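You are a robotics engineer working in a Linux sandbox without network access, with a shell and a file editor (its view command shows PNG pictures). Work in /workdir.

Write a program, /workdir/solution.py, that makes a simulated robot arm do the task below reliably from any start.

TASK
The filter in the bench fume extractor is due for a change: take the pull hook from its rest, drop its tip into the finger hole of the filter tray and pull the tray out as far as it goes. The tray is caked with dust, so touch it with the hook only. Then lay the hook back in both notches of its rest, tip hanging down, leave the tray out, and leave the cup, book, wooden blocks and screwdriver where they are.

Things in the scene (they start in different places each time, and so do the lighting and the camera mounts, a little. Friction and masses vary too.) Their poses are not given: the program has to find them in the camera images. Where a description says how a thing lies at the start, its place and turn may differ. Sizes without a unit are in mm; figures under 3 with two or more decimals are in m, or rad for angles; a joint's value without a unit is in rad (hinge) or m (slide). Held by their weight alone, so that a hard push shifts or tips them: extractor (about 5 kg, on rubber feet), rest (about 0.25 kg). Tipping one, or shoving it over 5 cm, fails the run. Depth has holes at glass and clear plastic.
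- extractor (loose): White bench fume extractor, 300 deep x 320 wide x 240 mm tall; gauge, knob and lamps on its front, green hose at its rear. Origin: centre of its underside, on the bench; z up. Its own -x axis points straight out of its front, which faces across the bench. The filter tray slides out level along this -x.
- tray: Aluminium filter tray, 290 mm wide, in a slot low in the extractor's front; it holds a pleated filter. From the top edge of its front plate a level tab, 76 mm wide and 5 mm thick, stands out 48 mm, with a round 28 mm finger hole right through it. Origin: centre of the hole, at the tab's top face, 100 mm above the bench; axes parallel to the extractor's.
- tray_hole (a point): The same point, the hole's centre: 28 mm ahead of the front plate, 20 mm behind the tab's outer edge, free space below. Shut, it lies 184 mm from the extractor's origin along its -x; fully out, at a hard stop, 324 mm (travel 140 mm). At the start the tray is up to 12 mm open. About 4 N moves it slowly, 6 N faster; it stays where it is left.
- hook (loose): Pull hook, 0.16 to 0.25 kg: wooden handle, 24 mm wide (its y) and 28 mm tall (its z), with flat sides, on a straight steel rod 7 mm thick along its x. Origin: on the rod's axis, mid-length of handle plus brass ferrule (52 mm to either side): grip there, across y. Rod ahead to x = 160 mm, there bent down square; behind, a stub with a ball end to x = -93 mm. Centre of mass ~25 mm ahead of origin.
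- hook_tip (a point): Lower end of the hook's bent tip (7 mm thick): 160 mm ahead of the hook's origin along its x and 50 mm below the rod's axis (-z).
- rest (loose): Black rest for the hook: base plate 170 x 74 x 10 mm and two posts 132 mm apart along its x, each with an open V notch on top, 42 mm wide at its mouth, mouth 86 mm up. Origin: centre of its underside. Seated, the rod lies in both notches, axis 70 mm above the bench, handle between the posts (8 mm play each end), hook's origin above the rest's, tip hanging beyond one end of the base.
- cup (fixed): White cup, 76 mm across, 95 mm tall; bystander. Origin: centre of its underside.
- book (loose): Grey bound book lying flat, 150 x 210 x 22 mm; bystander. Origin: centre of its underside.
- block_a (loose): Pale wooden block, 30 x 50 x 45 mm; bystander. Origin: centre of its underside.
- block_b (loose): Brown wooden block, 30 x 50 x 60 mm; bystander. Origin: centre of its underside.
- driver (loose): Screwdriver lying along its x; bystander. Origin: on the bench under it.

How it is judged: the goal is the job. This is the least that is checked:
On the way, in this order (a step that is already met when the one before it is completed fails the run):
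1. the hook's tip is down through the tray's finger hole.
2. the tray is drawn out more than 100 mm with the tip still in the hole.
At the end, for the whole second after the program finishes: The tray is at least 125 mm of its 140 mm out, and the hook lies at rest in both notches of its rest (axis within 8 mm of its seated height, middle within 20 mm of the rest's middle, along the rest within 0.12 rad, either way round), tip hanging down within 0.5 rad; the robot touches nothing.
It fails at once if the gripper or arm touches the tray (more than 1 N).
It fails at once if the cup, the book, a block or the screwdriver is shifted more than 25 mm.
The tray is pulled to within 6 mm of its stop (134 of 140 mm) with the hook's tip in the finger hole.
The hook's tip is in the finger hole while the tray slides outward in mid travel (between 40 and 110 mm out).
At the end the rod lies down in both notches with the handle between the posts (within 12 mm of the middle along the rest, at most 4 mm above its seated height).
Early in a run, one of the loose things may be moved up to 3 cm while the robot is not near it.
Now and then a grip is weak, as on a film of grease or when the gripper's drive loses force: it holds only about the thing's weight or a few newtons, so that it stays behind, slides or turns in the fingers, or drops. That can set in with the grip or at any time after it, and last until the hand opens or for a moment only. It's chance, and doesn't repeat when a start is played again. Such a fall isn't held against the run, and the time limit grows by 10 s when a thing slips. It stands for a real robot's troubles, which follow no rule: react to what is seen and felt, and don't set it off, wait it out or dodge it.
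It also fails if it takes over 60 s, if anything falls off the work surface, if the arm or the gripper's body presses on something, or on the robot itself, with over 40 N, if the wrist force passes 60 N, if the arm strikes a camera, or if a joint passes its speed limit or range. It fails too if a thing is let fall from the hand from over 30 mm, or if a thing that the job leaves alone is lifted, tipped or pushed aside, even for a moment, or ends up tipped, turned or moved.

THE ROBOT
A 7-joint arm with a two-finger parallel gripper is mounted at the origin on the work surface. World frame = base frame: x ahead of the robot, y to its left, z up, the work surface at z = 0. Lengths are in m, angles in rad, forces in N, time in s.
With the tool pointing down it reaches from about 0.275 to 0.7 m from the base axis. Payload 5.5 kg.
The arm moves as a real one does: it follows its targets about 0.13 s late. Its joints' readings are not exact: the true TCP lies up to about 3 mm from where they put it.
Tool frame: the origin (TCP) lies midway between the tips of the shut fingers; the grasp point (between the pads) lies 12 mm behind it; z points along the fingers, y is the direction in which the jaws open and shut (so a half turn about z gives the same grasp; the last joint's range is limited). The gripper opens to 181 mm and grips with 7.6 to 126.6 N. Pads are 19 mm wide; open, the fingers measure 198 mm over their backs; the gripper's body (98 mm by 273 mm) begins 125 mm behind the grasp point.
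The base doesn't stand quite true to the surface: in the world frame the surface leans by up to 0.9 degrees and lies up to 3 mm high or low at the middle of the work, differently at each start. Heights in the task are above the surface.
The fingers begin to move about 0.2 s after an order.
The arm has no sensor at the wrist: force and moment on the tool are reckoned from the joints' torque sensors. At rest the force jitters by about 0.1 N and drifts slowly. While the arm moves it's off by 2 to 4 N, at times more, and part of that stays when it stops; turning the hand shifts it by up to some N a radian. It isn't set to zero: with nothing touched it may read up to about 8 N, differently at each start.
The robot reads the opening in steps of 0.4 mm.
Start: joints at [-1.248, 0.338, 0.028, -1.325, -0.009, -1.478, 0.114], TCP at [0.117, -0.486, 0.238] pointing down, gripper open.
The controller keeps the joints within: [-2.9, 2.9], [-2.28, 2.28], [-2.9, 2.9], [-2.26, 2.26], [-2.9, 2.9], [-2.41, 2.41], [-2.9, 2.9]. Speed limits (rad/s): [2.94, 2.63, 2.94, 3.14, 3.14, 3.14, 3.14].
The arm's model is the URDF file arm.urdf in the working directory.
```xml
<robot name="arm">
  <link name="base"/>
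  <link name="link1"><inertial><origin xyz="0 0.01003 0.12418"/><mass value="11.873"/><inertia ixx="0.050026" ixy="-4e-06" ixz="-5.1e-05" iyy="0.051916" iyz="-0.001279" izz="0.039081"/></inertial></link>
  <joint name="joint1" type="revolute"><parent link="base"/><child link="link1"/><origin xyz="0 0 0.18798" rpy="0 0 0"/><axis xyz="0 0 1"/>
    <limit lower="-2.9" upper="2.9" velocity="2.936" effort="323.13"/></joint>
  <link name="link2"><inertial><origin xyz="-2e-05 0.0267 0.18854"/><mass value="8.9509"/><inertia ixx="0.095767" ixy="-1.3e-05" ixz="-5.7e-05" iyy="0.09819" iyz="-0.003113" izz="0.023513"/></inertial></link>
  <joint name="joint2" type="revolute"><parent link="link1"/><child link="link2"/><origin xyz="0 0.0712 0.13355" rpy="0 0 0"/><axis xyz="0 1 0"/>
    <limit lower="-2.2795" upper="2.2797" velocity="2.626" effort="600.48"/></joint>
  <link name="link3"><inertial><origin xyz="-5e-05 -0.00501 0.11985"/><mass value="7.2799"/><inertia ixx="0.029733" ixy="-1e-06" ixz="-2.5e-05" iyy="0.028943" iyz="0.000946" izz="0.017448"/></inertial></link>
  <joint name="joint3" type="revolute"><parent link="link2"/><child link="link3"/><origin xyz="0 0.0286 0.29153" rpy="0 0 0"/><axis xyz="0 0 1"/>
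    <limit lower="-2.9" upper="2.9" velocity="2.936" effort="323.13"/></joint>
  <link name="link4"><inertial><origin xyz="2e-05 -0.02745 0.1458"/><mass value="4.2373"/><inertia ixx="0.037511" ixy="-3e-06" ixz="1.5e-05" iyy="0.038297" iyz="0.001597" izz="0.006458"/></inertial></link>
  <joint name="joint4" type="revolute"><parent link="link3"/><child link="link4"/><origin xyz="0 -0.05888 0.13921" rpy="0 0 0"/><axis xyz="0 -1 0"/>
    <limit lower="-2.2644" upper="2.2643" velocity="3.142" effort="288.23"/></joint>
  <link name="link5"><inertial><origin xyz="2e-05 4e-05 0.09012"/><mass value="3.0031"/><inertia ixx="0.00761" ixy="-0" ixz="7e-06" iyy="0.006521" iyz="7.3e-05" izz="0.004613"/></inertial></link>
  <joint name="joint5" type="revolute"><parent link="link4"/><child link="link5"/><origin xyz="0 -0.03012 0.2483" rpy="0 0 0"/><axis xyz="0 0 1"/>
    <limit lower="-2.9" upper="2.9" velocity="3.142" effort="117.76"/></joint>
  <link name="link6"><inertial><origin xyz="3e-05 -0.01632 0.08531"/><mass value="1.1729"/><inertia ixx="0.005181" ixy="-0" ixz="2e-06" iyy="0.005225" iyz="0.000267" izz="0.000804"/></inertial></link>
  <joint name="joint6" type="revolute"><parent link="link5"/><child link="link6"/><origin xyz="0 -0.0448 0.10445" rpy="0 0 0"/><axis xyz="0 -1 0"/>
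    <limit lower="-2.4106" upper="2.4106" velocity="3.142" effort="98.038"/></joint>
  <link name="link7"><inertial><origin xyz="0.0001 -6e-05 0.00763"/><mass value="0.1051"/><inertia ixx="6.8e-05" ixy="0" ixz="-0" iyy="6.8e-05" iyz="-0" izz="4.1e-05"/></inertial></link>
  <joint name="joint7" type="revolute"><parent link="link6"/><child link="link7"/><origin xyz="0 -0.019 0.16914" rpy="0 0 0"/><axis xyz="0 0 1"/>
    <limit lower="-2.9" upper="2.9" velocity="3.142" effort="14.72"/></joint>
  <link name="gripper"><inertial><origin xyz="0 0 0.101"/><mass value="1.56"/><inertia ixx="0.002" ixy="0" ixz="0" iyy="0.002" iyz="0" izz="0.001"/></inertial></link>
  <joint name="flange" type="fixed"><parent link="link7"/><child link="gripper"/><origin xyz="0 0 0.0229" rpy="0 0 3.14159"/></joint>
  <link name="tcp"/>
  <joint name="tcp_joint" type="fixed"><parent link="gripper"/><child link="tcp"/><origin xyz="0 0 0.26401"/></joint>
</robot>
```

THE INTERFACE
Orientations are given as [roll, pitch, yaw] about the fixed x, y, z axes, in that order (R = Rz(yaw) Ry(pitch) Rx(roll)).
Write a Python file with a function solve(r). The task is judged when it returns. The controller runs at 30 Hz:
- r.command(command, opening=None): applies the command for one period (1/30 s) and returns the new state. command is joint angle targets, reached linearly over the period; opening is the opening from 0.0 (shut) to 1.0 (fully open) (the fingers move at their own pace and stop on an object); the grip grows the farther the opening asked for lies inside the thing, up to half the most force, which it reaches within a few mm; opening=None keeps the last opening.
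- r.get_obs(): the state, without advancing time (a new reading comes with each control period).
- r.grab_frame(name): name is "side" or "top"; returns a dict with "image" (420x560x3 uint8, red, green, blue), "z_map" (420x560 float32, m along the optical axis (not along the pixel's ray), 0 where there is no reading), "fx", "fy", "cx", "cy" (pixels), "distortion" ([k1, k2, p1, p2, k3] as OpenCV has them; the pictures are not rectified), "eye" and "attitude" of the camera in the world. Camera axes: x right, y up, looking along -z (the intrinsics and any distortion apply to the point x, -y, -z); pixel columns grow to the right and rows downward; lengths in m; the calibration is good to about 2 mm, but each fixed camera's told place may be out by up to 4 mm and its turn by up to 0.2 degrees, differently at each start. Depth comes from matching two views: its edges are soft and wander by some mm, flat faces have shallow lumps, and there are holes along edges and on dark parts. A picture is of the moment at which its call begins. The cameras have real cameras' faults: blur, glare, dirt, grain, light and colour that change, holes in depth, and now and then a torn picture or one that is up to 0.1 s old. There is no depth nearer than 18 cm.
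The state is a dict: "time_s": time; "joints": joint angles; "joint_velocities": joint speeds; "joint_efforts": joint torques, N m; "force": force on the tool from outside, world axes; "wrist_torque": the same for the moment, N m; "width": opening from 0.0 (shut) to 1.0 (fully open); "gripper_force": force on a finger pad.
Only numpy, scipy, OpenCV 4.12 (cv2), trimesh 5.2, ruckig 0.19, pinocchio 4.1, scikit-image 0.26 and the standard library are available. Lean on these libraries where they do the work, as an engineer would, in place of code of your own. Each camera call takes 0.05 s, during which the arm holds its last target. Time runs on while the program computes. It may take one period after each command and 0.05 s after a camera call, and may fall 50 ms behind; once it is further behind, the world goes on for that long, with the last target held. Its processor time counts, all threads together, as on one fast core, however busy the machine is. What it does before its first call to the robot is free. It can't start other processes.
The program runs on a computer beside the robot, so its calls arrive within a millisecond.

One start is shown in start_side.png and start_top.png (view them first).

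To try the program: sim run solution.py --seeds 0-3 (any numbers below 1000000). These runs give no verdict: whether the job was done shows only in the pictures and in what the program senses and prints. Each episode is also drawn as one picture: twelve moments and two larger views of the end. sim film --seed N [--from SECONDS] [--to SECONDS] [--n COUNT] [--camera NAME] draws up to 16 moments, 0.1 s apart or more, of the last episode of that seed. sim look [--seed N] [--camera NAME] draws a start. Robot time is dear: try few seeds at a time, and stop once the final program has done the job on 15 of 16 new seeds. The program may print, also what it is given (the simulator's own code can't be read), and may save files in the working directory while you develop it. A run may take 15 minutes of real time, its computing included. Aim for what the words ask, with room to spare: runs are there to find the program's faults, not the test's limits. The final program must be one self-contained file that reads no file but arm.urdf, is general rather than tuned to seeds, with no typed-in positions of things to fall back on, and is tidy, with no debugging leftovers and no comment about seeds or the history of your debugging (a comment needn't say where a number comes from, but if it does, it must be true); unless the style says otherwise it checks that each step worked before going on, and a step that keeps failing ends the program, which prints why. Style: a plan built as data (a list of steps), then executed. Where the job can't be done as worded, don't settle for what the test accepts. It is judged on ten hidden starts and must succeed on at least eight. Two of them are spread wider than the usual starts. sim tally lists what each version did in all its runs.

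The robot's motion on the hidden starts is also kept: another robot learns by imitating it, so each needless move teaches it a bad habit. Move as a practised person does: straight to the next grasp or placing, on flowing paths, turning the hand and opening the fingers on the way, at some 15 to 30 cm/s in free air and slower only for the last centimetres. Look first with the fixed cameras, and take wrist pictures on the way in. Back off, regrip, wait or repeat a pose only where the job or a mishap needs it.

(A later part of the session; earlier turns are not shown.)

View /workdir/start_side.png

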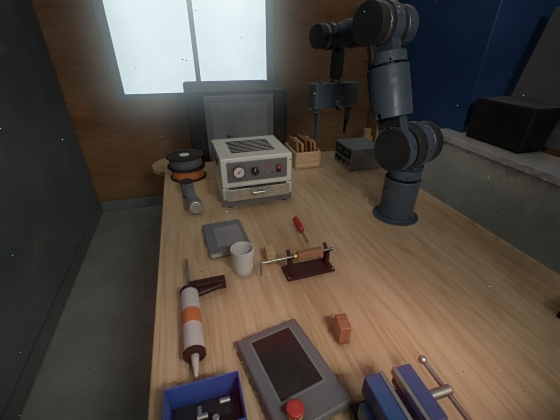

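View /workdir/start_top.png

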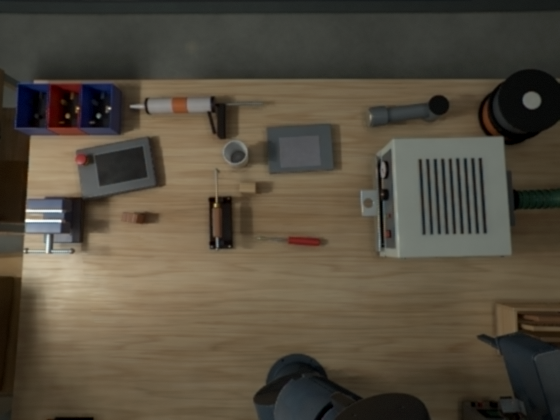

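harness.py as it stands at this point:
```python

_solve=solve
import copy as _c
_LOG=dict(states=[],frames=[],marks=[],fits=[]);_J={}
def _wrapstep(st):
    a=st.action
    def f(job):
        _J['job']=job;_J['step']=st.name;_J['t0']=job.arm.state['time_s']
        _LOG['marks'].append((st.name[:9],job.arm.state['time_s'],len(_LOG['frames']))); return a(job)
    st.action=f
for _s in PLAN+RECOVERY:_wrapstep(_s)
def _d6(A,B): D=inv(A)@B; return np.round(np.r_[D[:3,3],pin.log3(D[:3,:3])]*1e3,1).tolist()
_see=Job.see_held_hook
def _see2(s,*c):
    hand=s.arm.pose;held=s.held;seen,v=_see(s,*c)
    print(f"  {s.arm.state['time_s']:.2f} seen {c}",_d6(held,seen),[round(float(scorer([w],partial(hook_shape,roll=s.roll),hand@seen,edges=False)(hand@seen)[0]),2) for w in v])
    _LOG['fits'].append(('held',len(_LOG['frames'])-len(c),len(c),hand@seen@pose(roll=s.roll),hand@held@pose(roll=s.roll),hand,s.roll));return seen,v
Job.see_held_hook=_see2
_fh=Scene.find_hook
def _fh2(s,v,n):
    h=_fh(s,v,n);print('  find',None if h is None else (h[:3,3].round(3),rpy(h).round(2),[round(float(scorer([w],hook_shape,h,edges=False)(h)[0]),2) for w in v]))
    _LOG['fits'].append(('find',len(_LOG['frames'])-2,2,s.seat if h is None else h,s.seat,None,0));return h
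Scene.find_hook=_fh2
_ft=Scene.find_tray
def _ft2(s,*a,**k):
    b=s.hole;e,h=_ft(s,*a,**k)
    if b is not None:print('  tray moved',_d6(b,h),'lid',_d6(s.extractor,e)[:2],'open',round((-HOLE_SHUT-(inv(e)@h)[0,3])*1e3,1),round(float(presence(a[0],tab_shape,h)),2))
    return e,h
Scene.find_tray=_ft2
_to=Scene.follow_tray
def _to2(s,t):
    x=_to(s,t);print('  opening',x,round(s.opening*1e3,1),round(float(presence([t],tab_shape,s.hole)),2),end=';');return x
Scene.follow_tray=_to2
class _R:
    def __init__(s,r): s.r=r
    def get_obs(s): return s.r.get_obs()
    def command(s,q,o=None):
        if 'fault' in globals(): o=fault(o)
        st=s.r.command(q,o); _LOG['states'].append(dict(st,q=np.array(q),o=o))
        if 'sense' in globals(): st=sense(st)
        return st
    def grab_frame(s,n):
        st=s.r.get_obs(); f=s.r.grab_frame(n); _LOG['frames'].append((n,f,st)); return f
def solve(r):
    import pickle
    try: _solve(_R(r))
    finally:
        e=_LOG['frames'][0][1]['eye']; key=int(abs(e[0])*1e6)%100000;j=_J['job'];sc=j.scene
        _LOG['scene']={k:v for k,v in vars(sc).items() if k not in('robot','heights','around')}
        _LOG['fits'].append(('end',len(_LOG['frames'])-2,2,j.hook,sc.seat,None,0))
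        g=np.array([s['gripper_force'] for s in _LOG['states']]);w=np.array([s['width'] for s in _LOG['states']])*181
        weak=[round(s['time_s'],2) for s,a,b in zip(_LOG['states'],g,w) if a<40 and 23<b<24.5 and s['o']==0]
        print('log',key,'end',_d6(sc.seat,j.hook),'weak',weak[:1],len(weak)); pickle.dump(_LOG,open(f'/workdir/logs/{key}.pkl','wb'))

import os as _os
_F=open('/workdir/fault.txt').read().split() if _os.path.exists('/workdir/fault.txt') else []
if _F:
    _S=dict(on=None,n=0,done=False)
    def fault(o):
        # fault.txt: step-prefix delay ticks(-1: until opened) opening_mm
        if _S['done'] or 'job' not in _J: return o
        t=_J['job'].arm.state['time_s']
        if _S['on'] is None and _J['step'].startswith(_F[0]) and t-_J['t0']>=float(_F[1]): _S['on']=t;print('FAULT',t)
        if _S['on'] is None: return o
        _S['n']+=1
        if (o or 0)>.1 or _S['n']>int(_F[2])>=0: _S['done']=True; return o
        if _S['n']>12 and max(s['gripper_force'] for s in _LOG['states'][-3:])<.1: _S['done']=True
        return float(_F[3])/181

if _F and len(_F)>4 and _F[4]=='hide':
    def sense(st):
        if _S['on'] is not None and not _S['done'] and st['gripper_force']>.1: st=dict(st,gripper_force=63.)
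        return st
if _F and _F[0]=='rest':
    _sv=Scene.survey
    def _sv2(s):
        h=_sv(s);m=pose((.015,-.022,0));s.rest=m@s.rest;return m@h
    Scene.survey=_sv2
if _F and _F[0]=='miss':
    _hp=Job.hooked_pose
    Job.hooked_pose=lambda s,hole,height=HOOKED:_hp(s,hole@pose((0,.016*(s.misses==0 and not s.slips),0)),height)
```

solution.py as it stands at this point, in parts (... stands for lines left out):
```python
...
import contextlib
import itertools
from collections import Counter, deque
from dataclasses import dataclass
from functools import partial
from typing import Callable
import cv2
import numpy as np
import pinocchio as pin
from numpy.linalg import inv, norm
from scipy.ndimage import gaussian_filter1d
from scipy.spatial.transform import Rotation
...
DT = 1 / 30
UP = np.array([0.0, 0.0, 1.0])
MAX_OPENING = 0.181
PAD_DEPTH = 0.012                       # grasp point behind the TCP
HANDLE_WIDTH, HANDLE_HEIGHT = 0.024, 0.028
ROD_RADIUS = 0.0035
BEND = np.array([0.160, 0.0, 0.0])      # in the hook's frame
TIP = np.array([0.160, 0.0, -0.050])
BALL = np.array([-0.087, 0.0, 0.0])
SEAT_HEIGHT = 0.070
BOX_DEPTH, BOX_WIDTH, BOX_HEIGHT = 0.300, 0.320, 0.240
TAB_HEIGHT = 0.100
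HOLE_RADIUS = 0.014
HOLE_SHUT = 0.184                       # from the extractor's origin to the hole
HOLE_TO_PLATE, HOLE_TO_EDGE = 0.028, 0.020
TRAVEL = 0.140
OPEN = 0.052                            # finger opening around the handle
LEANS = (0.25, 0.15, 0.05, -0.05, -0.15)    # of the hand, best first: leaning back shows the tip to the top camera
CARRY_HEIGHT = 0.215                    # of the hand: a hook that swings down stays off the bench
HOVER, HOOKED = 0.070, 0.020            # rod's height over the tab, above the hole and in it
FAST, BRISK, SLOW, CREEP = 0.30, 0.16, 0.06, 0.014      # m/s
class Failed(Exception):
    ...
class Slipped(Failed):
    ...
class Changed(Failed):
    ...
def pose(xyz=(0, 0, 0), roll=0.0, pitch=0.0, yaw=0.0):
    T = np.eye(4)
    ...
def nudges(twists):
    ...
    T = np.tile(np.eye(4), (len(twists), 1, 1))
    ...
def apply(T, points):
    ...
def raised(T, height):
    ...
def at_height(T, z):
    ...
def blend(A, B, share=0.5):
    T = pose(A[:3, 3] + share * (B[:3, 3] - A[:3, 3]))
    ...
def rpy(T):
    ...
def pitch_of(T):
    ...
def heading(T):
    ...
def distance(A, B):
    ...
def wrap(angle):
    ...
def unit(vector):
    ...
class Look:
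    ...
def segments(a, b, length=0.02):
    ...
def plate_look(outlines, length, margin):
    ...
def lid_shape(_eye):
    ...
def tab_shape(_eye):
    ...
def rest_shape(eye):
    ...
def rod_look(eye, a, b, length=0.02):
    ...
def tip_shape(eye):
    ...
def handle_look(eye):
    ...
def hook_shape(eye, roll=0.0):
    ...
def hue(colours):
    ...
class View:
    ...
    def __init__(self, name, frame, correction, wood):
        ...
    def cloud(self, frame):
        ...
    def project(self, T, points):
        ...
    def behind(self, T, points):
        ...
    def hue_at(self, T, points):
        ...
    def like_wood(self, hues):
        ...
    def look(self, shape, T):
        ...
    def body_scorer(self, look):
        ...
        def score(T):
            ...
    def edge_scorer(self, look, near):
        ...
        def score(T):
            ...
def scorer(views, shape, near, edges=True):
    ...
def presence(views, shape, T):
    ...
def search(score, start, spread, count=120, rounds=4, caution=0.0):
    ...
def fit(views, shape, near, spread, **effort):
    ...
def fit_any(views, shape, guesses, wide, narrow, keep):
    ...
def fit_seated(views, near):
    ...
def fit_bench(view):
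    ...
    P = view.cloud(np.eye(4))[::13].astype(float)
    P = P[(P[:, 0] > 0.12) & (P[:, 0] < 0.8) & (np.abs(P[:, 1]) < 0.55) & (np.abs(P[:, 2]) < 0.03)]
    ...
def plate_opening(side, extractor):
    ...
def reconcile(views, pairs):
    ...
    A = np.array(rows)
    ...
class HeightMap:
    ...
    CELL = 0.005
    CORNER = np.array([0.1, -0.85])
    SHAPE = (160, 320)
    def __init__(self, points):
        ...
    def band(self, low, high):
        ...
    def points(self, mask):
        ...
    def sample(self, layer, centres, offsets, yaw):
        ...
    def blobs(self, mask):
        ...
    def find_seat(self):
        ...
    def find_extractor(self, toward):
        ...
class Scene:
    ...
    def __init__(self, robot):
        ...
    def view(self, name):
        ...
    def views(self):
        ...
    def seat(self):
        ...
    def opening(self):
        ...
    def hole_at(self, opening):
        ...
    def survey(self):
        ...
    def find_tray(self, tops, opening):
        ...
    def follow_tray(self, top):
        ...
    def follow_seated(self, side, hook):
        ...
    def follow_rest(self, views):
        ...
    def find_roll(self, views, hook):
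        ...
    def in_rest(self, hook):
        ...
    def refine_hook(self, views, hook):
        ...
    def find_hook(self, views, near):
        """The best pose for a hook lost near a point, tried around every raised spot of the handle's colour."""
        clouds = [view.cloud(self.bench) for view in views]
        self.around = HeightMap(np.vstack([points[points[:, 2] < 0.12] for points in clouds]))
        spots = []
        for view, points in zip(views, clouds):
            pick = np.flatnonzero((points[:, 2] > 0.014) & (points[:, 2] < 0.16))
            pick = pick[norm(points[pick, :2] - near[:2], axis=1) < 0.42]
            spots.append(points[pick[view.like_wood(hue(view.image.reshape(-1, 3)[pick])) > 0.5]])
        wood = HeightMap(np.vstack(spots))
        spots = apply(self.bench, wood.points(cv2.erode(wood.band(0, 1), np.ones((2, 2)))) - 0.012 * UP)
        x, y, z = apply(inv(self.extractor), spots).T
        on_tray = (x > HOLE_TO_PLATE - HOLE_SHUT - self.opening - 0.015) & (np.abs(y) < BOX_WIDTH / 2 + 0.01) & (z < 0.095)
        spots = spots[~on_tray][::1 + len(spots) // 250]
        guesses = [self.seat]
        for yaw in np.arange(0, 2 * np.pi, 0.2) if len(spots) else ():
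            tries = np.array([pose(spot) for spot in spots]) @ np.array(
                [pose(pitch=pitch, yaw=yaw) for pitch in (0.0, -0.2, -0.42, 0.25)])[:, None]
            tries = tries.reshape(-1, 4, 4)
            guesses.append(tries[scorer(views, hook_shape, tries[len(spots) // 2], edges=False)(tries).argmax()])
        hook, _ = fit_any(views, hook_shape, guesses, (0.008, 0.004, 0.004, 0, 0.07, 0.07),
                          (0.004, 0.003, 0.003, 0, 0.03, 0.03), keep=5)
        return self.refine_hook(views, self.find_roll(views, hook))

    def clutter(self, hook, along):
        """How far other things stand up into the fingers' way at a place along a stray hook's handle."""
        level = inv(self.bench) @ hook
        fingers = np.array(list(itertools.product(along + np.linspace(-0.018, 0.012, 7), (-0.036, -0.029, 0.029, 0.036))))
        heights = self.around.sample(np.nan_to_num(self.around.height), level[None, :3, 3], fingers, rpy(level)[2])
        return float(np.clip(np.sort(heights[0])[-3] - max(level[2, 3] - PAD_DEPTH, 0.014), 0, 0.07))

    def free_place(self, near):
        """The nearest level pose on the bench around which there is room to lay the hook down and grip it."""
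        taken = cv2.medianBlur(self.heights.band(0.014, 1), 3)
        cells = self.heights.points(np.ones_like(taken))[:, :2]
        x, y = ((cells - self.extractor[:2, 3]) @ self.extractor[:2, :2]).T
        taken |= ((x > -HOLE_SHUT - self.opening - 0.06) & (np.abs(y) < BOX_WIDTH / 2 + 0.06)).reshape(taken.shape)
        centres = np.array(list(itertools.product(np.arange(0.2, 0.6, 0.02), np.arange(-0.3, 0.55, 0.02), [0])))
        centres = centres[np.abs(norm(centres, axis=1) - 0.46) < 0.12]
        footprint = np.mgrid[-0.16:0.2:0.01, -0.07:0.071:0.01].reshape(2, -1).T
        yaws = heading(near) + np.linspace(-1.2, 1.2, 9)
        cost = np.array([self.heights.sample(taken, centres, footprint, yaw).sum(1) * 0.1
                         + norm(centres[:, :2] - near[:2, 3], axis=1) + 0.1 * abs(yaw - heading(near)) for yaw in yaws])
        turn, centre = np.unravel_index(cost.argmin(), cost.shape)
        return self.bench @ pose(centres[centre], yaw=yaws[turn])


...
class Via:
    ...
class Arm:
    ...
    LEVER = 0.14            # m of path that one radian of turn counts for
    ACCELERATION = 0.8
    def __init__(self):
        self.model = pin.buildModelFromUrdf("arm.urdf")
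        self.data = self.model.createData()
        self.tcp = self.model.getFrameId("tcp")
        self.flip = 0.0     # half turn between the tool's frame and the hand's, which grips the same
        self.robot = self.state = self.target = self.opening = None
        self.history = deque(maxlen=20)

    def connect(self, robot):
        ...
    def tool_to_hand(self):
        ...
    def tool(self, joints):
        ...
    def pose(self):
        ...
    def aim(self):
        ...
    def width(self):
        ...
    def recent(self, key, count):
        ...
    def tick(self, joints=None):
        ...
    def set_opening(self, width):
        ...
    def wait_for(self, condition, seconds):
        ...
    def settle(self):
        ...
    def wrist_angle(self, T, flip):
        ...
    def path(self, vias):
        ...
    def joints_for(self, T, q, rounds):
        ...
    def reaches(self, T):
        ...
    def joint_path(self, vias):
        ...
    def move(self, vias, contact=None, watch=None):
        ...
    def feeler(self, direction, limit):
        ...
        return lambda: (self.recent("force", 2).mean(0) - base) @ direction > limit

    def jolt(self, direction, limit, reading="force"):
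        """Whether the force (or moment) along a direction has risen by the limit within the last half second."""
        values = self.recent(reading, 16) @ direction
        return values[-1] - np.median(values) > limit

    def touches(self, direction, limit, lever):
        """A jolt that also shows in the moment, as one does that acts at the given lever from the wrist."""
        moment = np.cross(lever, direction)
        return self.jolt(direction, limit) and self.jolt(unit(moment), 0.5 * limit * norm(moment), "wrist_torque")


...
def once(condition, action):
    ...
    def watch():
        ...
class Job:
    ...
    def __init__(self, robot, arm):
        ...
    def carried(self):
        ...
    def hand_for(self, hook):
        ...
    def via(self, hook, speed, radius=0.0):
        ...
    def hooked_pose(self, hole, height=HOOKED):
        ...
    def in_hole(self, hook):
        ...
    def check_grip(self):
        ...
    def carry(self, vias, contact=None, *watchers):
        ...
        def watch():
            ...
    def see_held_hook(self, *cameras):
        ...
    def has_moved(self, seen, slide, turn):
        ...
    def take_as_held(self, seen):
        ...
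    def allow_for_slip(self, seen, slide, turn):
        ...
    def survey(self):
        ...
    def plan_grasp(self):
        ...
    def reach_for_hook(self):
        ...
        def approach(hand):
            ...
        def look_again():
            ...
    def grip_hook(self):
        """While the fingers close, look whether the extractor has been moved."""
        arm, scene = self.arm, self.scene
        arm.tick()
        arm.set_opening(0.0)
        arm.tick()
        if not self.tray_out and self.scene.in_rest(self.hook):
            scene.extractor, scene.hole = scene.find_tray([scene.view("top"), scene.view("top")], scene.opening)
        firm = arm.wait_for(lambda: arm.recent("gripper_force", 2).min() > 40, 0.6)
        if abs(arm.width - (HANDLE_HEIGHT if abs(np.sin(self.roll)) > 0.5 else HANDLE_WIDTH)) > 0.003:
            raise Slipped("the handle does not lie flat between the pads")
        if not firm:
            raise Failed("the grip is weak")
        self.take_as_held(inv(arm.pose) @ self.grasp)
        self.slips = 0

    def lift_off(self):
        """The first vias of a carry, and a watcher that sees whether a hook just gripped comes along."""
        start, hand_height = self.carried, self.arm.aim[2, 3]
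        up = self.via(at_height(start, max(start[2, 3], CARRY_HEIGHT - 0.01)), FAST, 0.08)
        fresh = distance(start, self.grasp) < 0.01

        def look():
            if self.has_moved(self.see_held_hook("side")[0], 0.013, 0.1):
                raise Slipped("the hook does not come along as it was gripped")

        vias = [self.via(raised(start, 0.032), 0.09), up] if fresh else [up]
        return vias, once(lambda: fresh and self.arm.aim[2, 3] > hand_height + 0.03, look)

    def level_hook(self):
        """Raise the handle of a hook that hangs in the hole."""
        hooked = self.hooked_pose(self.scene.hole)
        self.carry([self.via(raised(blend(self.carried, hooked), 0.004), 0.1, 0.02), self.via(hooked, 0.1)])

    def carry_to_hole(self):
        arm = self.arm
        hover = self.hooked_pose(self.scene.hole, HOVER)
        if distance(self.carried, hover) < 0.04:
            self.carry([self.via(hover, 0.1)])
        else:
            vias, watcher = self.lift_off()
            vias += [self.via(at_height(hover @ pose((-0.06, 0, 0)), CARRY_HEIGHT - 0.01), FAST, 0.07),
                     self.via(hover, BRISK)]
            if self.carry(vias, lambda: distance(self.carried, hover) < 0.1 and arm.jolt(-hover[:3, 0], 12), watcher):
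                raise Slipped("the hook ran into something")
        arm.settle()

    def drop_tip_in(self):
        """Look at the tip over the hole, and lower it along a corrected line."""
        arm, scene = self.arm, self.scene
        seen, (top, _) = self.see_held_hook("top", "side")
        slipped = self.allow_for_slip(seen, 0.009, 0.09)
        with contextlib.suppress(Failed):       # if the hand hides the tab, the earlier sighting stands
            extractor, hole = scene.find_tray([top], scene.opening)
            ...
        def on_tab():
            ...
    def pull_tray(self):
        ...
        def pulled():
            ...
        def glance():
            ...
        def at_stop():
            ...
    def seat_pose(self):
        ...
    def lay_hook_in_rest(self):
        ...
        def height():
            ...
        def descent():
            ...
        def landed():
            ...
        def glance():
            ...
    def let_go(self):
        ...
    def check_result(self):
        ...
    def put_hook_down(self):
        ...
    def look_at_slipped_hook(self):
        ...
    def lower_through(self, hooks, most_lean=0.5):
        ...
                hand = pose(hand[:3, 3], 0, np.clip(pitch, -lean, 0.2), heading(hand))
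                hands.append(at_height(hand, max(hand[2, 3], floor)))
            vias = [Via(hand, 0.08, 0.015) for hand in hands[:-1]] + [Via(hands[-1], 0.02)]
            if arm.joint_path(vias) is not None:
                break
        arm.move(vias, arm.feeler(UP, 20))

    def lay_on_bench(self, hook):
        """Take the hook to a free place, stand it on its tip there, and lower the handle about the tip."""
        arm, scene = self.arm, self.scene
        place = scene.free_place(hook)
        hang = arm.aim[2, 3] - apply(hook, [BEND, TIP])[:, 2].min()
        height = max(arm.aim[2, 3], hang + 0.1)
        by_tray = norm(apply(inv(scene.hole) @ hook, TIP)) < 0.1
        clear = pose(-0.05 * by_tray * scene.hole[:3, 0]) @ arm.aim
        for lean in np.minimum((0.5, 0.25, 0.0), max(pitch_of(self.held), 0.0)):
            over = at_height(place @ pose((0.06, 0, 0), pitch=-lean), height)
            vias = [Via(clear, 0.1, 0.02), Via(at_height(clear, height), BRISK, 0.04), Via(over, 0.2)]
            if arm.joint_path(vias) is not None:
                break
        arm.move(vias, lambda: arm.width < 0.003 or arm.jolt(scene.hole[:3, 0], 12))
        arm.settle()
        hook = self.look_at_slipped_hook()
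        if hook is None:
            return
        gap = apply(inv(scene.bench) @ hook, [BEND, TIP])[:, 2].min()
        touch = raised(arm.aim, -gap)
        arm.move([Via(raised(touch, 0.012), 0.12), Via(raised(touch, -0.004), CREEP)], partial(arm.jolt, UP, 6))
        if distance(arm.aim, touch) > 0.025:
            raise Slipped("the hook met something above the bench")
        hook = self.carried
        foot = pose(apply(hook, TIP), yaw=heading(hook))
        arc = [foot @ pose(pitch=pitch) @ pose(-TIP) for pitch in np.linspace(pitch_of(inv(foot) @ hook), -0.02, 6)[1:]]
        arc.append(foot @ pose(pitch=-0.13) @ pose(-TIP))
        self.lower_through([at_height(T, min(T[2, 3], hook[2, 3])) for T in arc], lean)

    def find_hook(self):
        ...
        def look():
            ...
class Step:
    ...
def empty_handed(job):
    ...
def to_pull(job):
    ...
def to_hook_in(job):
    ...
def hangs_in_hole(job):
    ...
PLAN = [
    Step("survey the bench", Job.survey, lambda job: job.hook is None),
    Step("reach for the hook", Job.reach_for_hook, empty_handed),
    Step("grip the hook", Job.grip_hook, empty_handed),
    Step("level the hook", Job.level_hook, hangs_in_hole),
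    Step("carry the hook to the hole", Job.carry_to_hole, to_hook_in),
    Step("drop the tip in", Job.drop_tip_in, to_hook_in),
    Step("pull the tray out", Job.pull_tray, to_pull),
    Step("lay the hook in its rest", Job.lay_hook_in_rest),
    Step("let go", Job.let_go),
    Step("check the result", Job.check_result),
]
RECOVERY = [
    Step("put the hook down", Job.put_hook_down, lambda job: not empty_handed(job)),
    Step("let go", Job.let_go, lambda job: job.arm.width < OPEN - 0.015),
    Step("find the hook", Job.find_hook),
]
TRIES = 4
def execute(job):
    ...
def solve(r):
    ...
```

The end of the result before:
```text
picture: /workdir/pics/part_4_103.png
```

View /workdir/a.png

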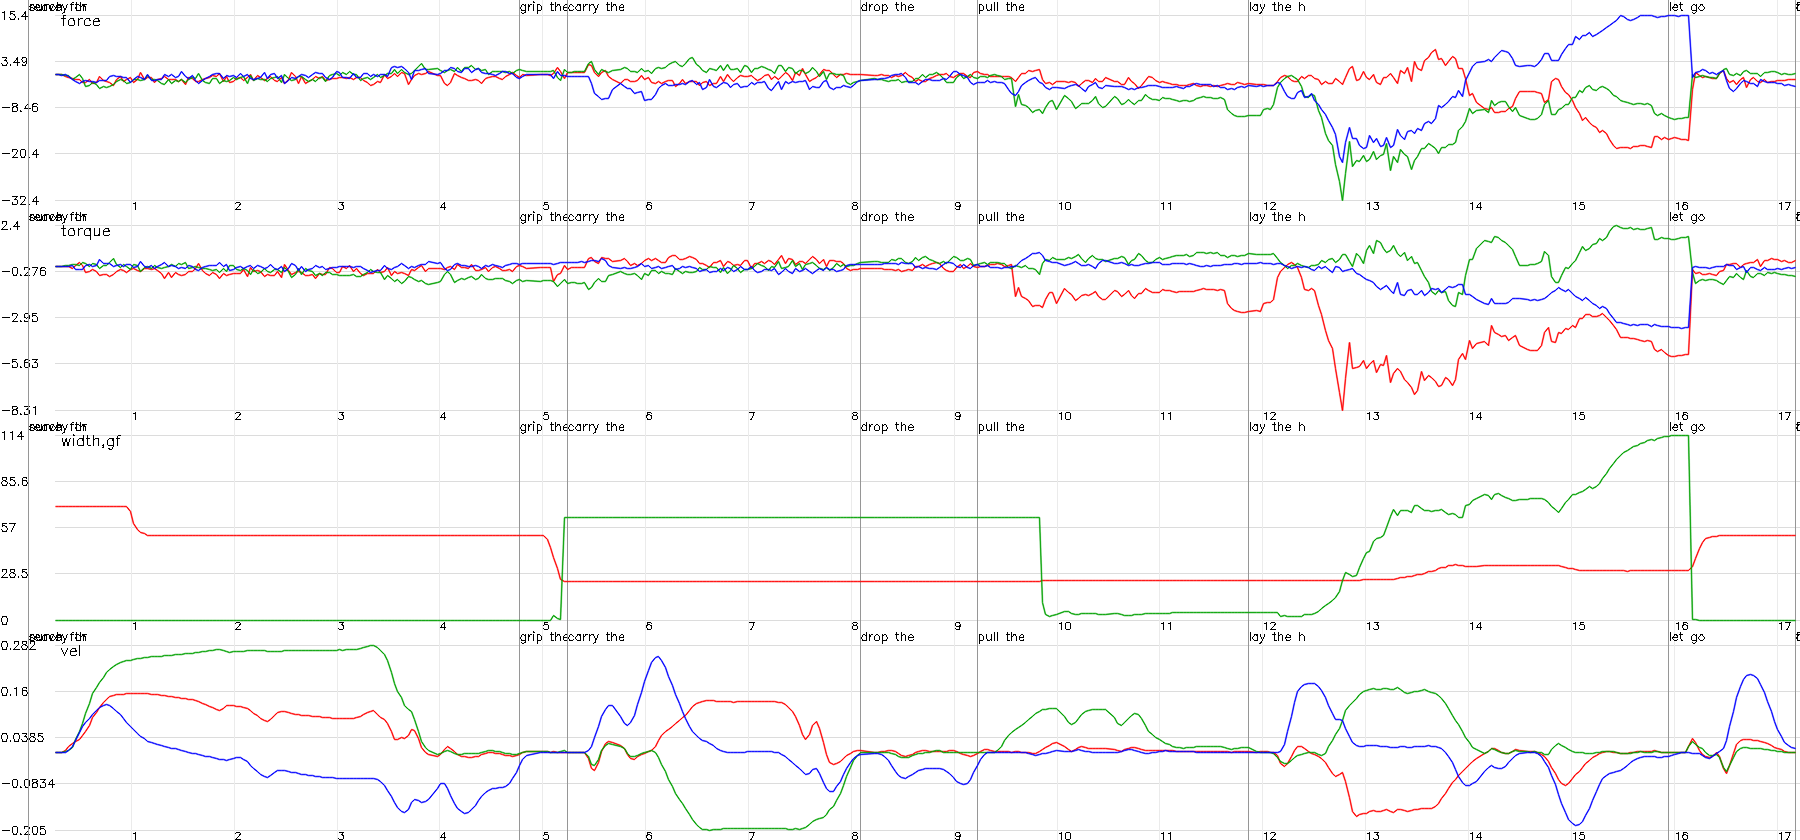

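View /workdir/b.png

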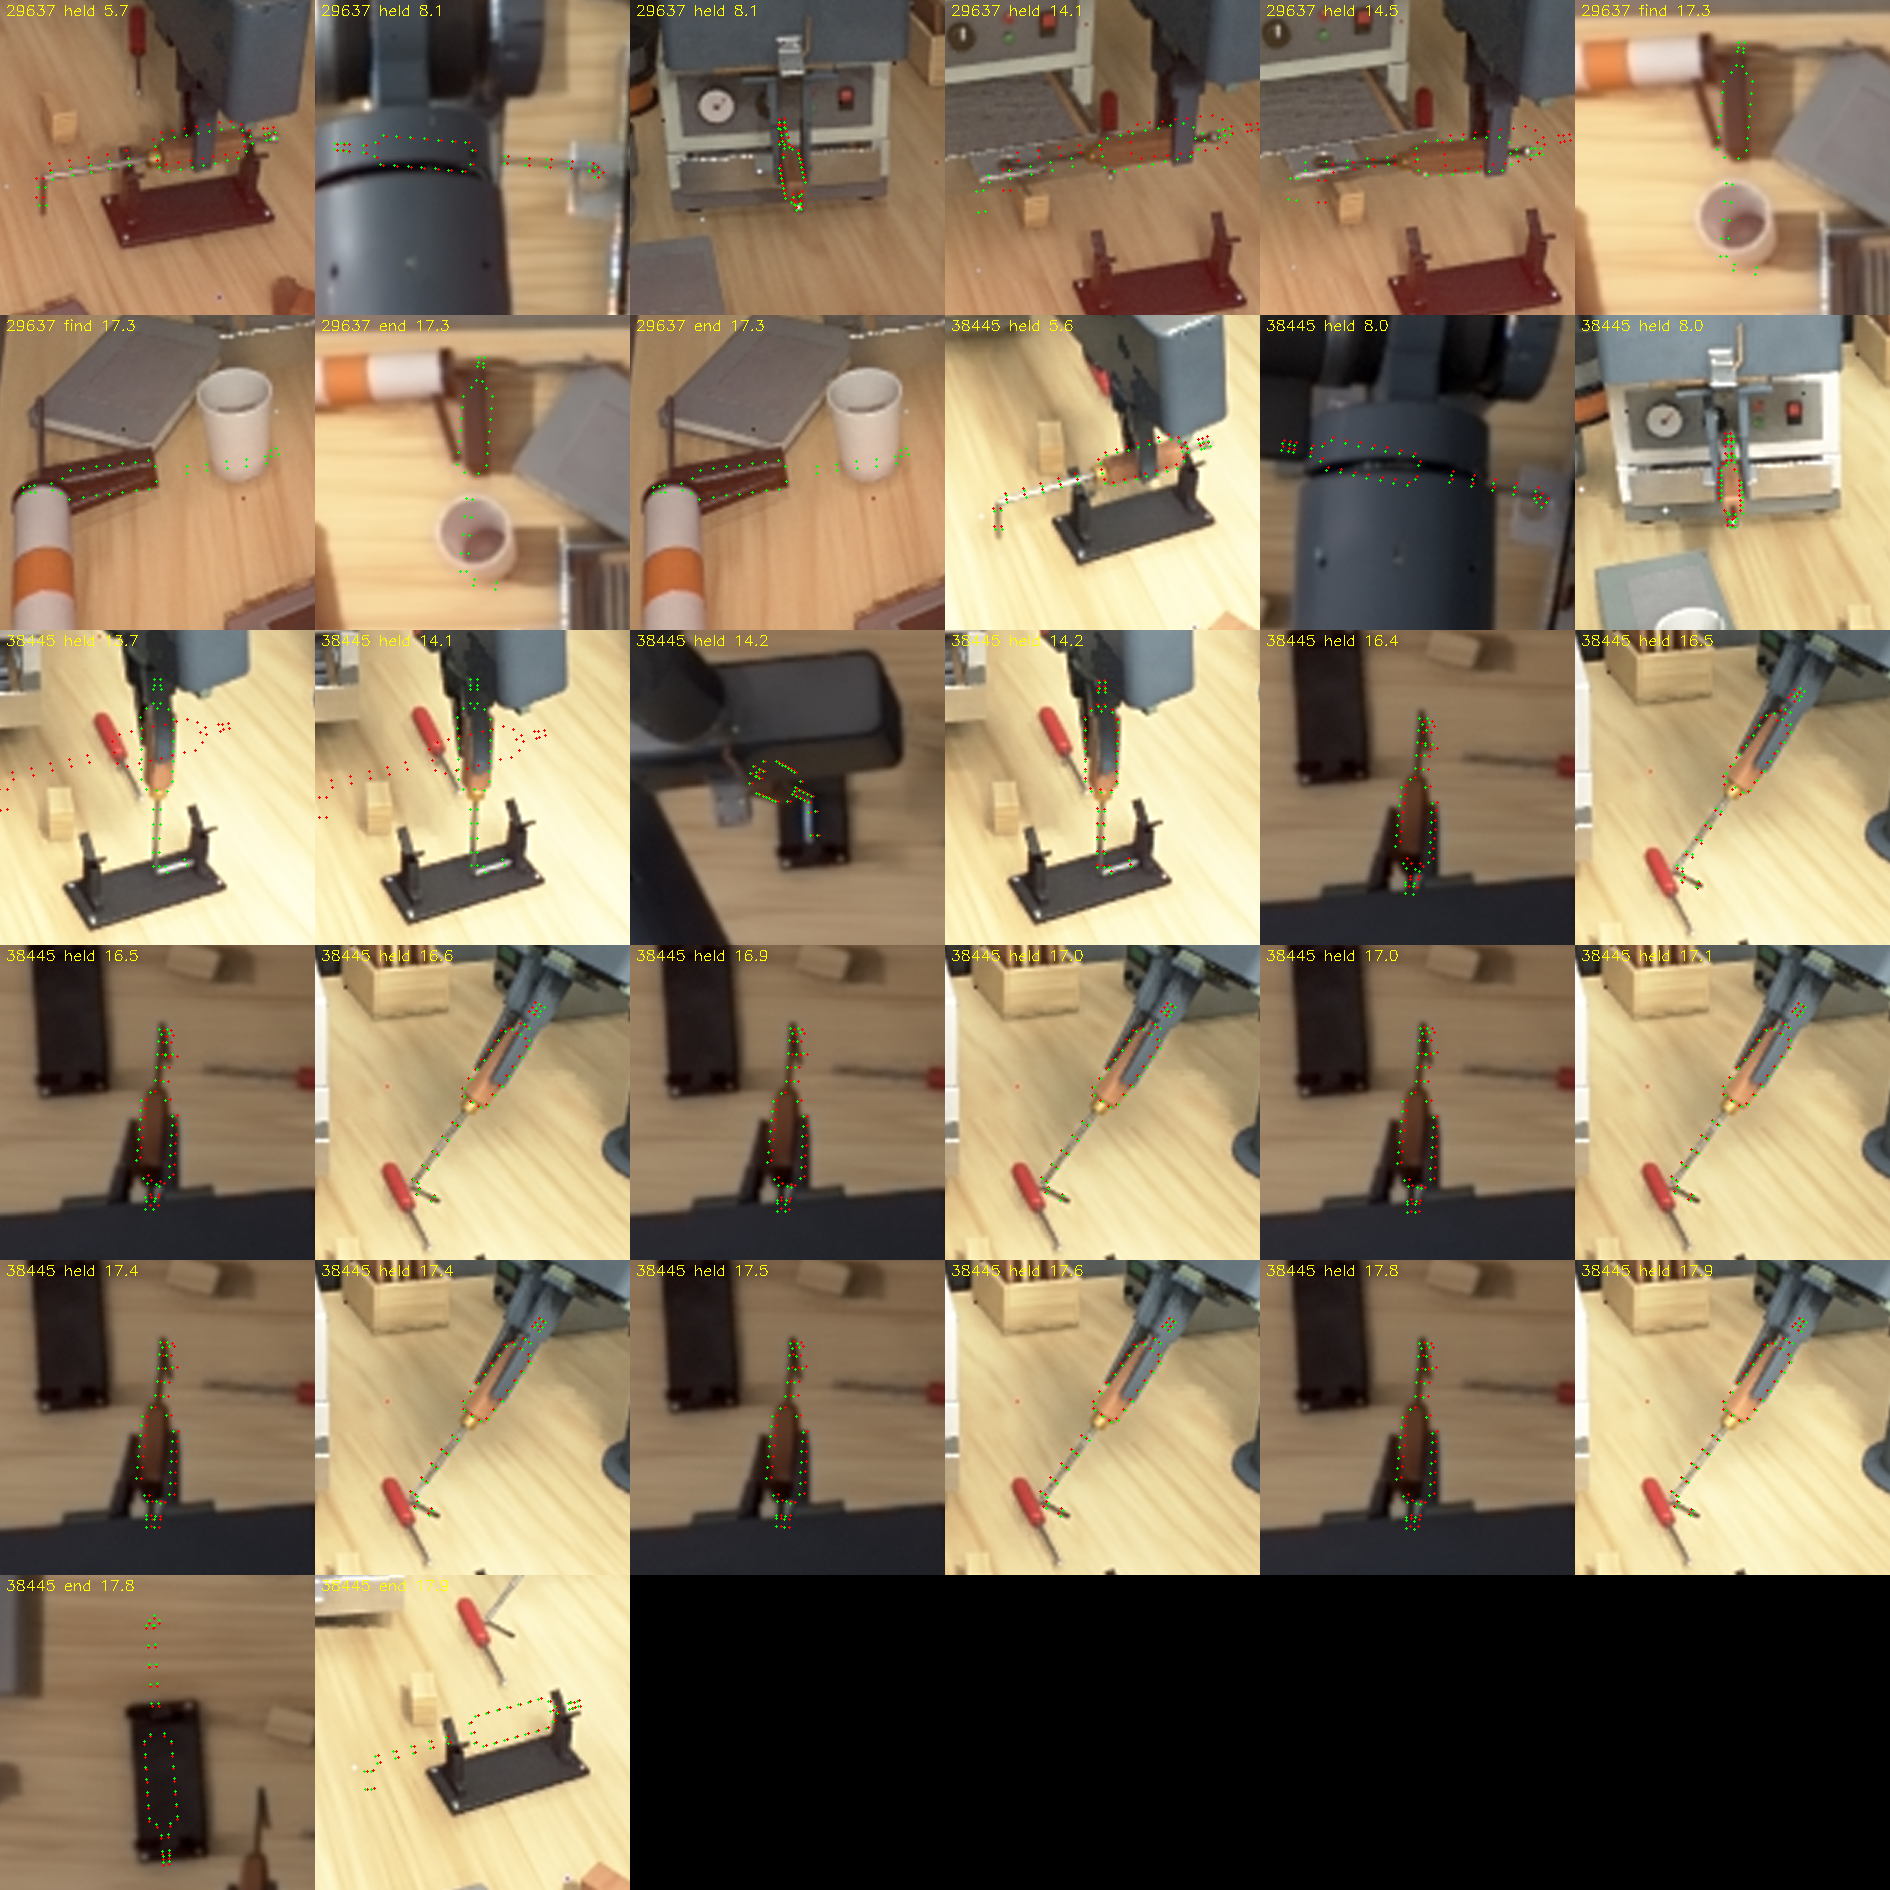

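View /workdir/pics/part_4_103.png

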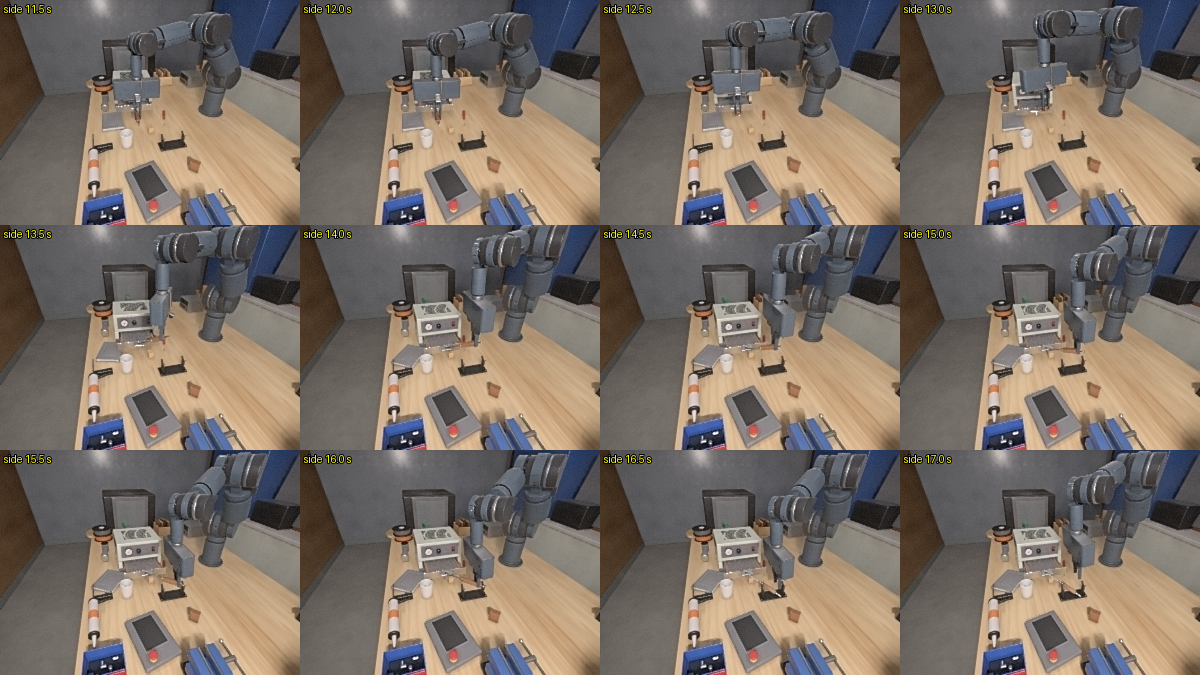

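```bash
cd /workdir; cat > e9.py <<'E'
exec(open('ed.py').read())
rep('''    def free_place(self, near):
        """The nearest level pose on the bench around which there is room to lay the hook down and grip it."""''','''    def free_places(self, near):
        """Level poses on the bench with room to lay the hook down and grip it, the nearest and clearest first."""''')
rep('''        turn, centre = np.unravel_index(cost.argmin(), cost.shape)
        return self.bench @ pose(centres[centre], yaw=yaws[turn])
''','''        order = np.unravel_index(np.argsort(cost, axis=None)[:600], cost.shape)
        return [self.bench @ pose(centres[centre], yaw=yaws[turn]) for turn, centre in zip(*order)]
''')
rep("np.abs(norm(centres, axis=1) - 0.46) < 0.12]","np.abs(norm(centres, axis=1) - 0.48) < 0.14]")
rep("np.arange(0.2, 0.6, 0.02), np.arange(-0.3, 0.55, 0.02)","np.arange(0.16, 0.62, 0.02), np.arange(-0.4, 0.6, 0.02)")
rep("            pick = pick[norm(points[pick, :2] - near[:2], axis=1) < 0.42]","            pick = pick[(norm(points[pick, :2] - near[:2], axis=1) < 0.42) & (norm(points[pick, :2], axis=1) < 0.76)]")
between("    def lay_on_bench(","        hook = self.carried\n        foot",'''    def lay_on_bench(self, hook):
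        """Take the hook to a free place, stand it on its tip there, and lower the handle about the tip."""
        arm, scene = self.arm, self.scene
        lean = np.clip(pitch_of(self.held), 0.0, 0.5)
        hang = arm.aim[2, 3] - apply(hook, [BEND, TIP])[:, 2].min()
        height = max(arm.aim[2, 3], hang + 0.1)
        stations = [pose((x, 0, z), pitch=-lean) for x, z in ((0.08, height), (0.2, 0.17), (-0.05, 0.02))]
        place = next((T for T in scene.free_places(hook) if all(arm.reaches(T @ station) for station in stations)), None)
        if place is None:
            raise Failed("there is no room to put the hook down")
        by_tray = norm(apply(inv(scene.hole) @ hook, TIP)) < 0.1
        clear = pose(-0.05 * by_tray * scene.hole[:3, 0]) @ arm.aim
        arm.move([Via(clear, 0.1, 0.02), Via(at_height(clear, height), BRISK, 0.04), Via(place @ stations[0], 0.2)],
                 lambda: arm.width < 0.003 or arm.snagged())
        arm.settle()
        hook = self.look_at_slipped_hook()
        if hook is None:
            return
        ends = apply(inv(place) @ hook, [BEND, TIP])
        touch = pose(place[:3, :3] @ (BEND[0] - ends[1, 0], 0, -ends[:, 2].min())) @ arm.aim
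        arm.move([Via(raised(touch, 0.05), BRISK, 0.03), Via(raised(touch, 0.012), 0.1), Via(raised(touch, -0.004), CREEP)],
                 partial(arm.jolt, UP, 6))
        if distance(arm.aim, touch) > 0.025:
            raise Slipped("the hook met something above the bench")
''')
rep('''    def touches(self''','''    def snagged(self):
        """Whether the force has changed by more than moving in free air accounts for."""
        forces = self.recent("force", 16)
        return norm(forces[-1] - np.median(forces, axis=0)) > 12

    def touches(self''')
rep('''    def lift_off(self):
        """The first vias of a carry, and a watcher that sees whether a hook just gripped comes along."""
        start, hand_height = self.carried, self.arm.aim[2, 3]
        up = self.via(at_height(start, max(start[2, 3], CARRY_HEIGHT - 0.01)), FAST, 0.08)
        fresh = distance(start, self.grasp) < 0.01

        def look():
            if self.has_moved(self.see_held_hook("side")[0], 0.013, 0.1):
                raise Slipped("the hook does not come along as it was gripped")

        vias = [self.via(raised(start, 0.032), 0.09), up] if fresh else [up]
        return vias, once(lambda: fresh and self.arm.aim[2, 3] > hand_height + 0.03, look)
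''','''    def lift_off(self):
        """The first vias of a carry, and a watcher that sees whether the hook comes along from where it lay or hung."""
        start, hand_height = self.carried, self.arm.aim[2, 3]
        vias, lift = [], np.inf
        if self.in_hole(start):     # ease the tip off the hole's rim first
            start, lift = start @ pose((0.006, 0, 0)), 0.055
            vias = [self.via(start, SLOW, 0.005), self.via(raised(start, 0.04), 0.14), self.via(raised(start, lift), 0.09)]
        elif distance(start, self.grasp) < 0.01:
            lift = 0.032
            vias = [self.via(raised(start, lift), 0.09)]
        vias.append(self.via(at_height(start, max(start[2, 3], CARRY_HEIGHT - 0.01)), FAST, 0.08))

        def glance():
            if self.has_moved(self.see_held_hook("side")[0], 0.015, 0.11):
                raise Changed("the hook does not seem to come along")

        return vias, once(lambda: self.arm.aim[2, 3] > hand_height + lift - 0.002, glance)

    def transport(self, vias, contact=None, *watchers):
        """Carry the hook on from where it is along the vias. A doubt at the lift is settled by a proper look."""
        def check_free():
            if self.arm.snagged():
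                raise Slipped("the hook has caught on something")

        lift, glance = self.lift_off()
        try:
            return self.carry(lift + vias, contact, check_free, glance, *watchers)
        except Changed as doubt:
            lifting = distance(self.carried, lift[-1].pose @ self.held) < 0.15
            if self.has_moved(self.see_held_hook("top", "side")[0], 0.012, 0.1):
                raise Slipped("the hook has moved in the fingers") from doubt
            raise
''')
save()
E
python3 - <<'E'
# simpler variant of the last block: keep lift_off's glance decisive via a still second look
s=open('/workdir/e9.py').read()
i=s.index("\n    def transport(");j=s.index("''')\nsave()")
s=s[:i]+'''
    def check_free(self):
        if self.arm.snagged():
            raise Slipped("the hook has caught on something")
'''+s[j:]
s=s.replace('''            if self.has_moved(self.see_held_hook("side")[0], 0.015, 0.11):
                raise Changed("the hook does not seem to come along")''','''            if self.has_moved(self.see_held_hook("side")[0], 0.016, 0.12):
                raise Slipped("the hook does not come along as it was gripped")''')
s=s.replace("save()",'''between("        if self.in_hole(self.carried):\\n            eased","        vias += [self.via(at_height(seat, CARRY","        vias, lift_glance = self.lift_off()\\n")
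rep("early = self.carry(vias + descent(), landed, once(lambda: distance(self.carried, over) < 0.005, glance), *watchers)","early = self.carry(vias + descent(), landed, self.check_free, lift_glance,\\n                               once(lambda: distance(self.carried, over) < 0.005, glance))")
rep(\'\'\'            if self.carry(vias, lambda: distance(self.carried, hover) < 0.1 and arm.jolt(-hover[:3, 0], 12), watcher):
                raise Slipped("the hook ran into something")
\'\'\',"            self.carry(vias, None, self.check_free, glance)\\n")
rep("vias, watcher = self.lift_off()","vias, glance = self.lift_off()")
save()''')
open('/workdir/e9.py','w').write(s)
E
python3 e9.py; cat > a7.py <<'E'
exec(open('an.py').read())
import glob
for f in glob.glob('logs/[0-9]*.pkl'):
    L=pickle.load(open(f,'rb'))
    if len(L['marks'])!=9: continue
    S=L['states'];t=np.array([s['time_s'] for s in S]);F=np.array([s['force'] for s in S]);M={m[0]:m[1] for m in L['marks']}
    J=np.array([norm(F[i]-np.median(F[max(0,i-15):i+1],0)) for i in range(len(F))]);w=lambda a,b:J[(t>a)&(t<b)].max()
    print(f[5:-4],'%.1f %.1f %.1f'%(w(M['carry the'],M['drop the ']),w(M['lay the h'],M['lay the h']+.9),w(M['lay the h']+.9,M['let go'])),end=' | ')
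E
python3 a7.py
```

```text
34586 6.0 11.5 2.4 | 43202 5.0 9.2 3.6 | 55245 3.4 12.0 3.9 | 30539 3.7 8.0 3.4 | 46934 4.3 7.8 3.5 | 55344 11.2 9.8 3.9 | 22399 6.7 8.1 3.7 | 33618 3.8 10.0 4.2 | 31389 4.9 10.8 4.4 | 35094 4.5 11.2 3.6 | 57719 4.0 11.0 3.3 | 44693 5.4 9.4 4.4 |
```

```bash
cd /workdir; cat > e10.py <<'E'
exec(open('ed.py').read())
between("    def snagged(self):","    def touches(self",'''    def note_idle_force(self):
        self.idle_force = self.recent("force", 2).mean(0)

    def snagged(self):
        """Whether a load has come on that moving in free air does not account for."""
        forces = self.recent("force", 16)
        return min(norm(forces[-1] - base) for base in (np.median(forces, axis=0), self.idle_force)) > 12

''')
rep("        self.history = deque(maxlen=20)\n","        self.history = deque(maxlen=20)\n        self.idle_force = np.zeros(3)       # the last reading with nothing touched\n")
rep("        arm.tick()\n        arm.set_opening(0.0)","        arm.tick()\n        arm.note_idle_force()\n        arm.set_opening(0.0)")
rep("            self.carry(vias, None, self.check_free, glance)\n        arm.settle()\n","            self.carry(vias, None, self.check_free, glance)\n        arm.settle()\n        arm.note_idle_force()\n")
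save()
E
python3 e10.py; cat solution.py harness.py > dev.py
t(){ echo "== $2"; echo "$2" > fault.txt; sim run dev.py --seeds $1 | grep -v -e '^1 run' -e printed -e 'tray moved'| sed 's/peaks (forces.*limit)//'; };  t 103 "pull 0.3 -1 23.955 hide"; t 104 "lay 1.0 -1 23.95 hide"; t 105 "carry 1.4 -1 23.955 hide"; t 106 "carry 1.4 9 23.95 hide"
```

```text
== pull 0.3 -1 23.955 hide
seed 103: ran (29.07 s, 0.69 s of it while the program computed)
  : {'wrist_N': 14.22, 'joint_speed': 0.62}
      5.82 seen ('side',) [-1.1, 2.3, -3.3, 0.0, 8.9, 1.0] [0.88]
      8.23 seen ('top', 'side') [-2.0, 0.5, -2.4, 0.0, -2.6, -1.9] [0.17, 0.64]
    FAULT 9.75
      opening True 43.8 0.52;  opening True 88.7 0.58;  opening True 133.5 0.54;  12.95 seen ('top', 'side') [15.6, -0.1, -11.3, 0.1, 14.7, 4.9] [0.44, 0.61]
    12.9 s, pull the tray out: the tray is only 134 mm out
      opening True 134.1 0.51;  opening True 139.4 0.54;  14.95 seen ('top', 'side') [24.3, 0.1, -3.3, 0.3, -37.7, -10.1] [0.61, 0.61]
    14.9 s, pull the tray out: the hook has moved in the fingers
      14.95 seen ('top', 'side') [-1.3, 0.1, -0.3, 0.0, 9.8, -2.1] [0.51, 0.63]
      opening True 134.5 0.59;  opening True 134.6 0.5;  find (array([0.652, 0.122, 0.032]), array([-2.9 , -0.41, -1.65]), [0.78, 0.83])
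      23.19 seen ('side',) [0.5, 0.8, 2.0, 0.0, -0.5, -0.1] [0.69]
      25.01 seen ('side',) [2.2, 0.8, 7.0, 0.0, -23.0, -0.1] [0.7]
      opening False 134.6 0.01;Done: the tray is out and the hook is back in its rest.
    log 29637 end [2.7, -0.3, 0.0, 200.0, 0.0, 0.0] weak [] 0
seed 103 drawn, picture: /workdir/pics/film_54_103.png
== lay 1.0 -1 23.95 hide
seed 104: ran (31.87 s, 0.71 s of it while the program computed)
  : {'wrist_N': 10.35, 'joint_speed': 0.49}
      5.65 seen ('side',) [0.5, 2.4, -3.6, 0.0, -12.5, -2.2] [0.81]
      8.03 seen ('top', 'side') [0.3, -3.0, -2.4, -0.0, -6.0, -1.3] [0.16, 0.64]
      opening True 39.1 0.56;  opening True 83.6 0.52;  opening True 136.1 0.61;  12.12 seen ('side',) [-1.1, -4.4, -3.2, -0.0, 1.0, -2.4] [0.91]
    FAULT 12.4
      13.83 seen ('side',) [-8.0, -0.3, -20.9, -0.9, 1621.3, -0.8] [0.77]
      14.22 seen ('side',) [-6.1, 0.1, -9.6, -0.4, 1628.5, -0.4] [0.72]
    14.2 s, lay the hook in its rest: the hook has moved in the fingers
      14.22 seen ('top', 'side') [-1.4, 2.0, 0.5, -0.0, 5.2, -1.6] [0.43, 0.69]
      opening True 137.7 0.58;  16.47 seen ('top', 'side') [-8.0, 2.1, -4.2, -0.2, -86.8, 7.9] [0.7, 0.64]
      opening True 138.1 0.55;  opening True 138.1 0.55;  find (array([0.31 , 0.425, 0.022]), array([ 0.02, -0.17, -0.17]), [0.66, 0.88])
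      26.04 seen ('side',) [-0.4, -0.5, 1.0, -0.0, 7.0, -2.3] [0.82]
      27.76 seen ('side',) [4.6, -0.8, -0.8, 0.0, -2.9, -1.8] [0.83]
      opening True 137.6 0.54;Done: the tray is out and the hook is back in its rest.
    log 38445 end [4.4, 0.4, 0.0, -183.2, -0.0, -0.0] weak [] 0
seed 104 drawn, picture: /workdir/pics/film_55_104.png
== carry 1.4 -1 23.955 hide
seed 105: ran (32.27 s, 0.73 s of it while the program computed)
  : {'wrist_N': 9.83, 'joint_speed': 0.36}
      5.96 seen ('side',) [-0.2, 2.3, -2.4, 0.0, -2.0, -1.0] [0.79]
    FAULT 6.9417
      8.47 seen ('top', 'side') [-5.7, 0.2, 0.2, -2.9, 1388.2, -3.4] [0.55, 0.89]
    8.5 s, drop the tip in: the hook has moved in the fingers
      8.47 seen ('top', 'side') [-0.9, 0.0, -0.3, -0.0, -3.2, -0.4] [0.46, 0.83]
      opening True 4.7 0.55;  10.75 seen ('top', 'side') [0.9, 0.5, -1.1, 0.0, 0.8, -1.1] [0.66, 0.7]
      opening True 5.3 0.58;  opening True 5.3 0.56;  find (array([0.397, 0.183, 0.019]), array([ 0.11, -0.17, -1.93]), [0.75, 0.78])
      20.39 seen ('side',) [-0.8, -1.0, 0.2, 0.0, 0.3, 0.0] [0.45]
      22.21 seen ('top', 'side') [-2.0, 1.6, 1.5, 0.0, -9.0, 2.2] [0.46, 0.53]
      opening True 34.5 0.59;  opening True 81.7 0.55;  opening True 139.5 0.49;  26.43 seen ('side',) [1.7, -0.9, 1.3, -0.0, 9.0, 2.8] [0.59]
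      28.18 seen ('side',) [-0.1, -2.2, 2.8, -0.0, 12.8, 1.6] [0.62]
      opening True 140.8 0.53;Done: the tray is out and the hook is back in its rest.
    log 43202 end [4.2, -0.1, 0.0, -183.2, -0.0, -0.0] weak [] 0
seed 105 drawn, picture: /workdir/pics/film_56_105.png
== carry 1.4 9 23.95 hide
seed 106: ran (28.76 s, 0.64 s of it while the program computed)
  : {'wrist_N': 12.08, 'joint_speed': 0.36}
      5.53 seen ('side',) [-0.1, 1.3, -3.3, -0.0, 49.2, 1.1] [0.78]
    FAULT 6.5083
    7.4 s, carry the hook to the hole: the grip has gone weak
      7.38 seen ('top', 'side') [-2.3, 1.2, -3.4, 1.0, 280.6, 8.0] [0.38, 0.48]
      opening True 7.6 0.59;  8.47 seen ('top', 'side') [0.0, 1.1, 0.4, -0.0, -6.6, 2.7] [0.38, 0.49]
      opening True 6.9 0.55;  opening True 6.5 0.58;  find (array([0.561, 0.066, 0.017]), array([-0.03, -0.26, -1.43]), [0.67, 0.53])
      16.52 seen ('side',) [-1.1, -1.6, 0.3, -0.0, 20.8, 0.7] [0.52]
      18.23 seen ('top', 'side') [3.4, 1.0, 0.4, 0.5, 136.0, 8.0] [0.27, 0.52]
      opening True 19.8 0.54;  opening True 52.2 0.53;  opening True 90.3 0.54;  opening True 138.1 0.61;  23.07 seen ('side',) [-0.6, -0.1, 0.4, -0.0, -11.8, -2.4] [0.69]
      24.62 seen ('side',) [-2.7, -1.9, 1.1, -0.0, -35.2, -0.7] [0.87]
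      opening True 139.0 0.58;Done: the tray is out and the hook is back in its rest.
    log 35094 end [-2.5, -0.2, 0.0, -183.2, -0.0, -0.0] weak [5.26] 11
seed 106 drawn, picture: /workdir/pics/film_57_106.png
```

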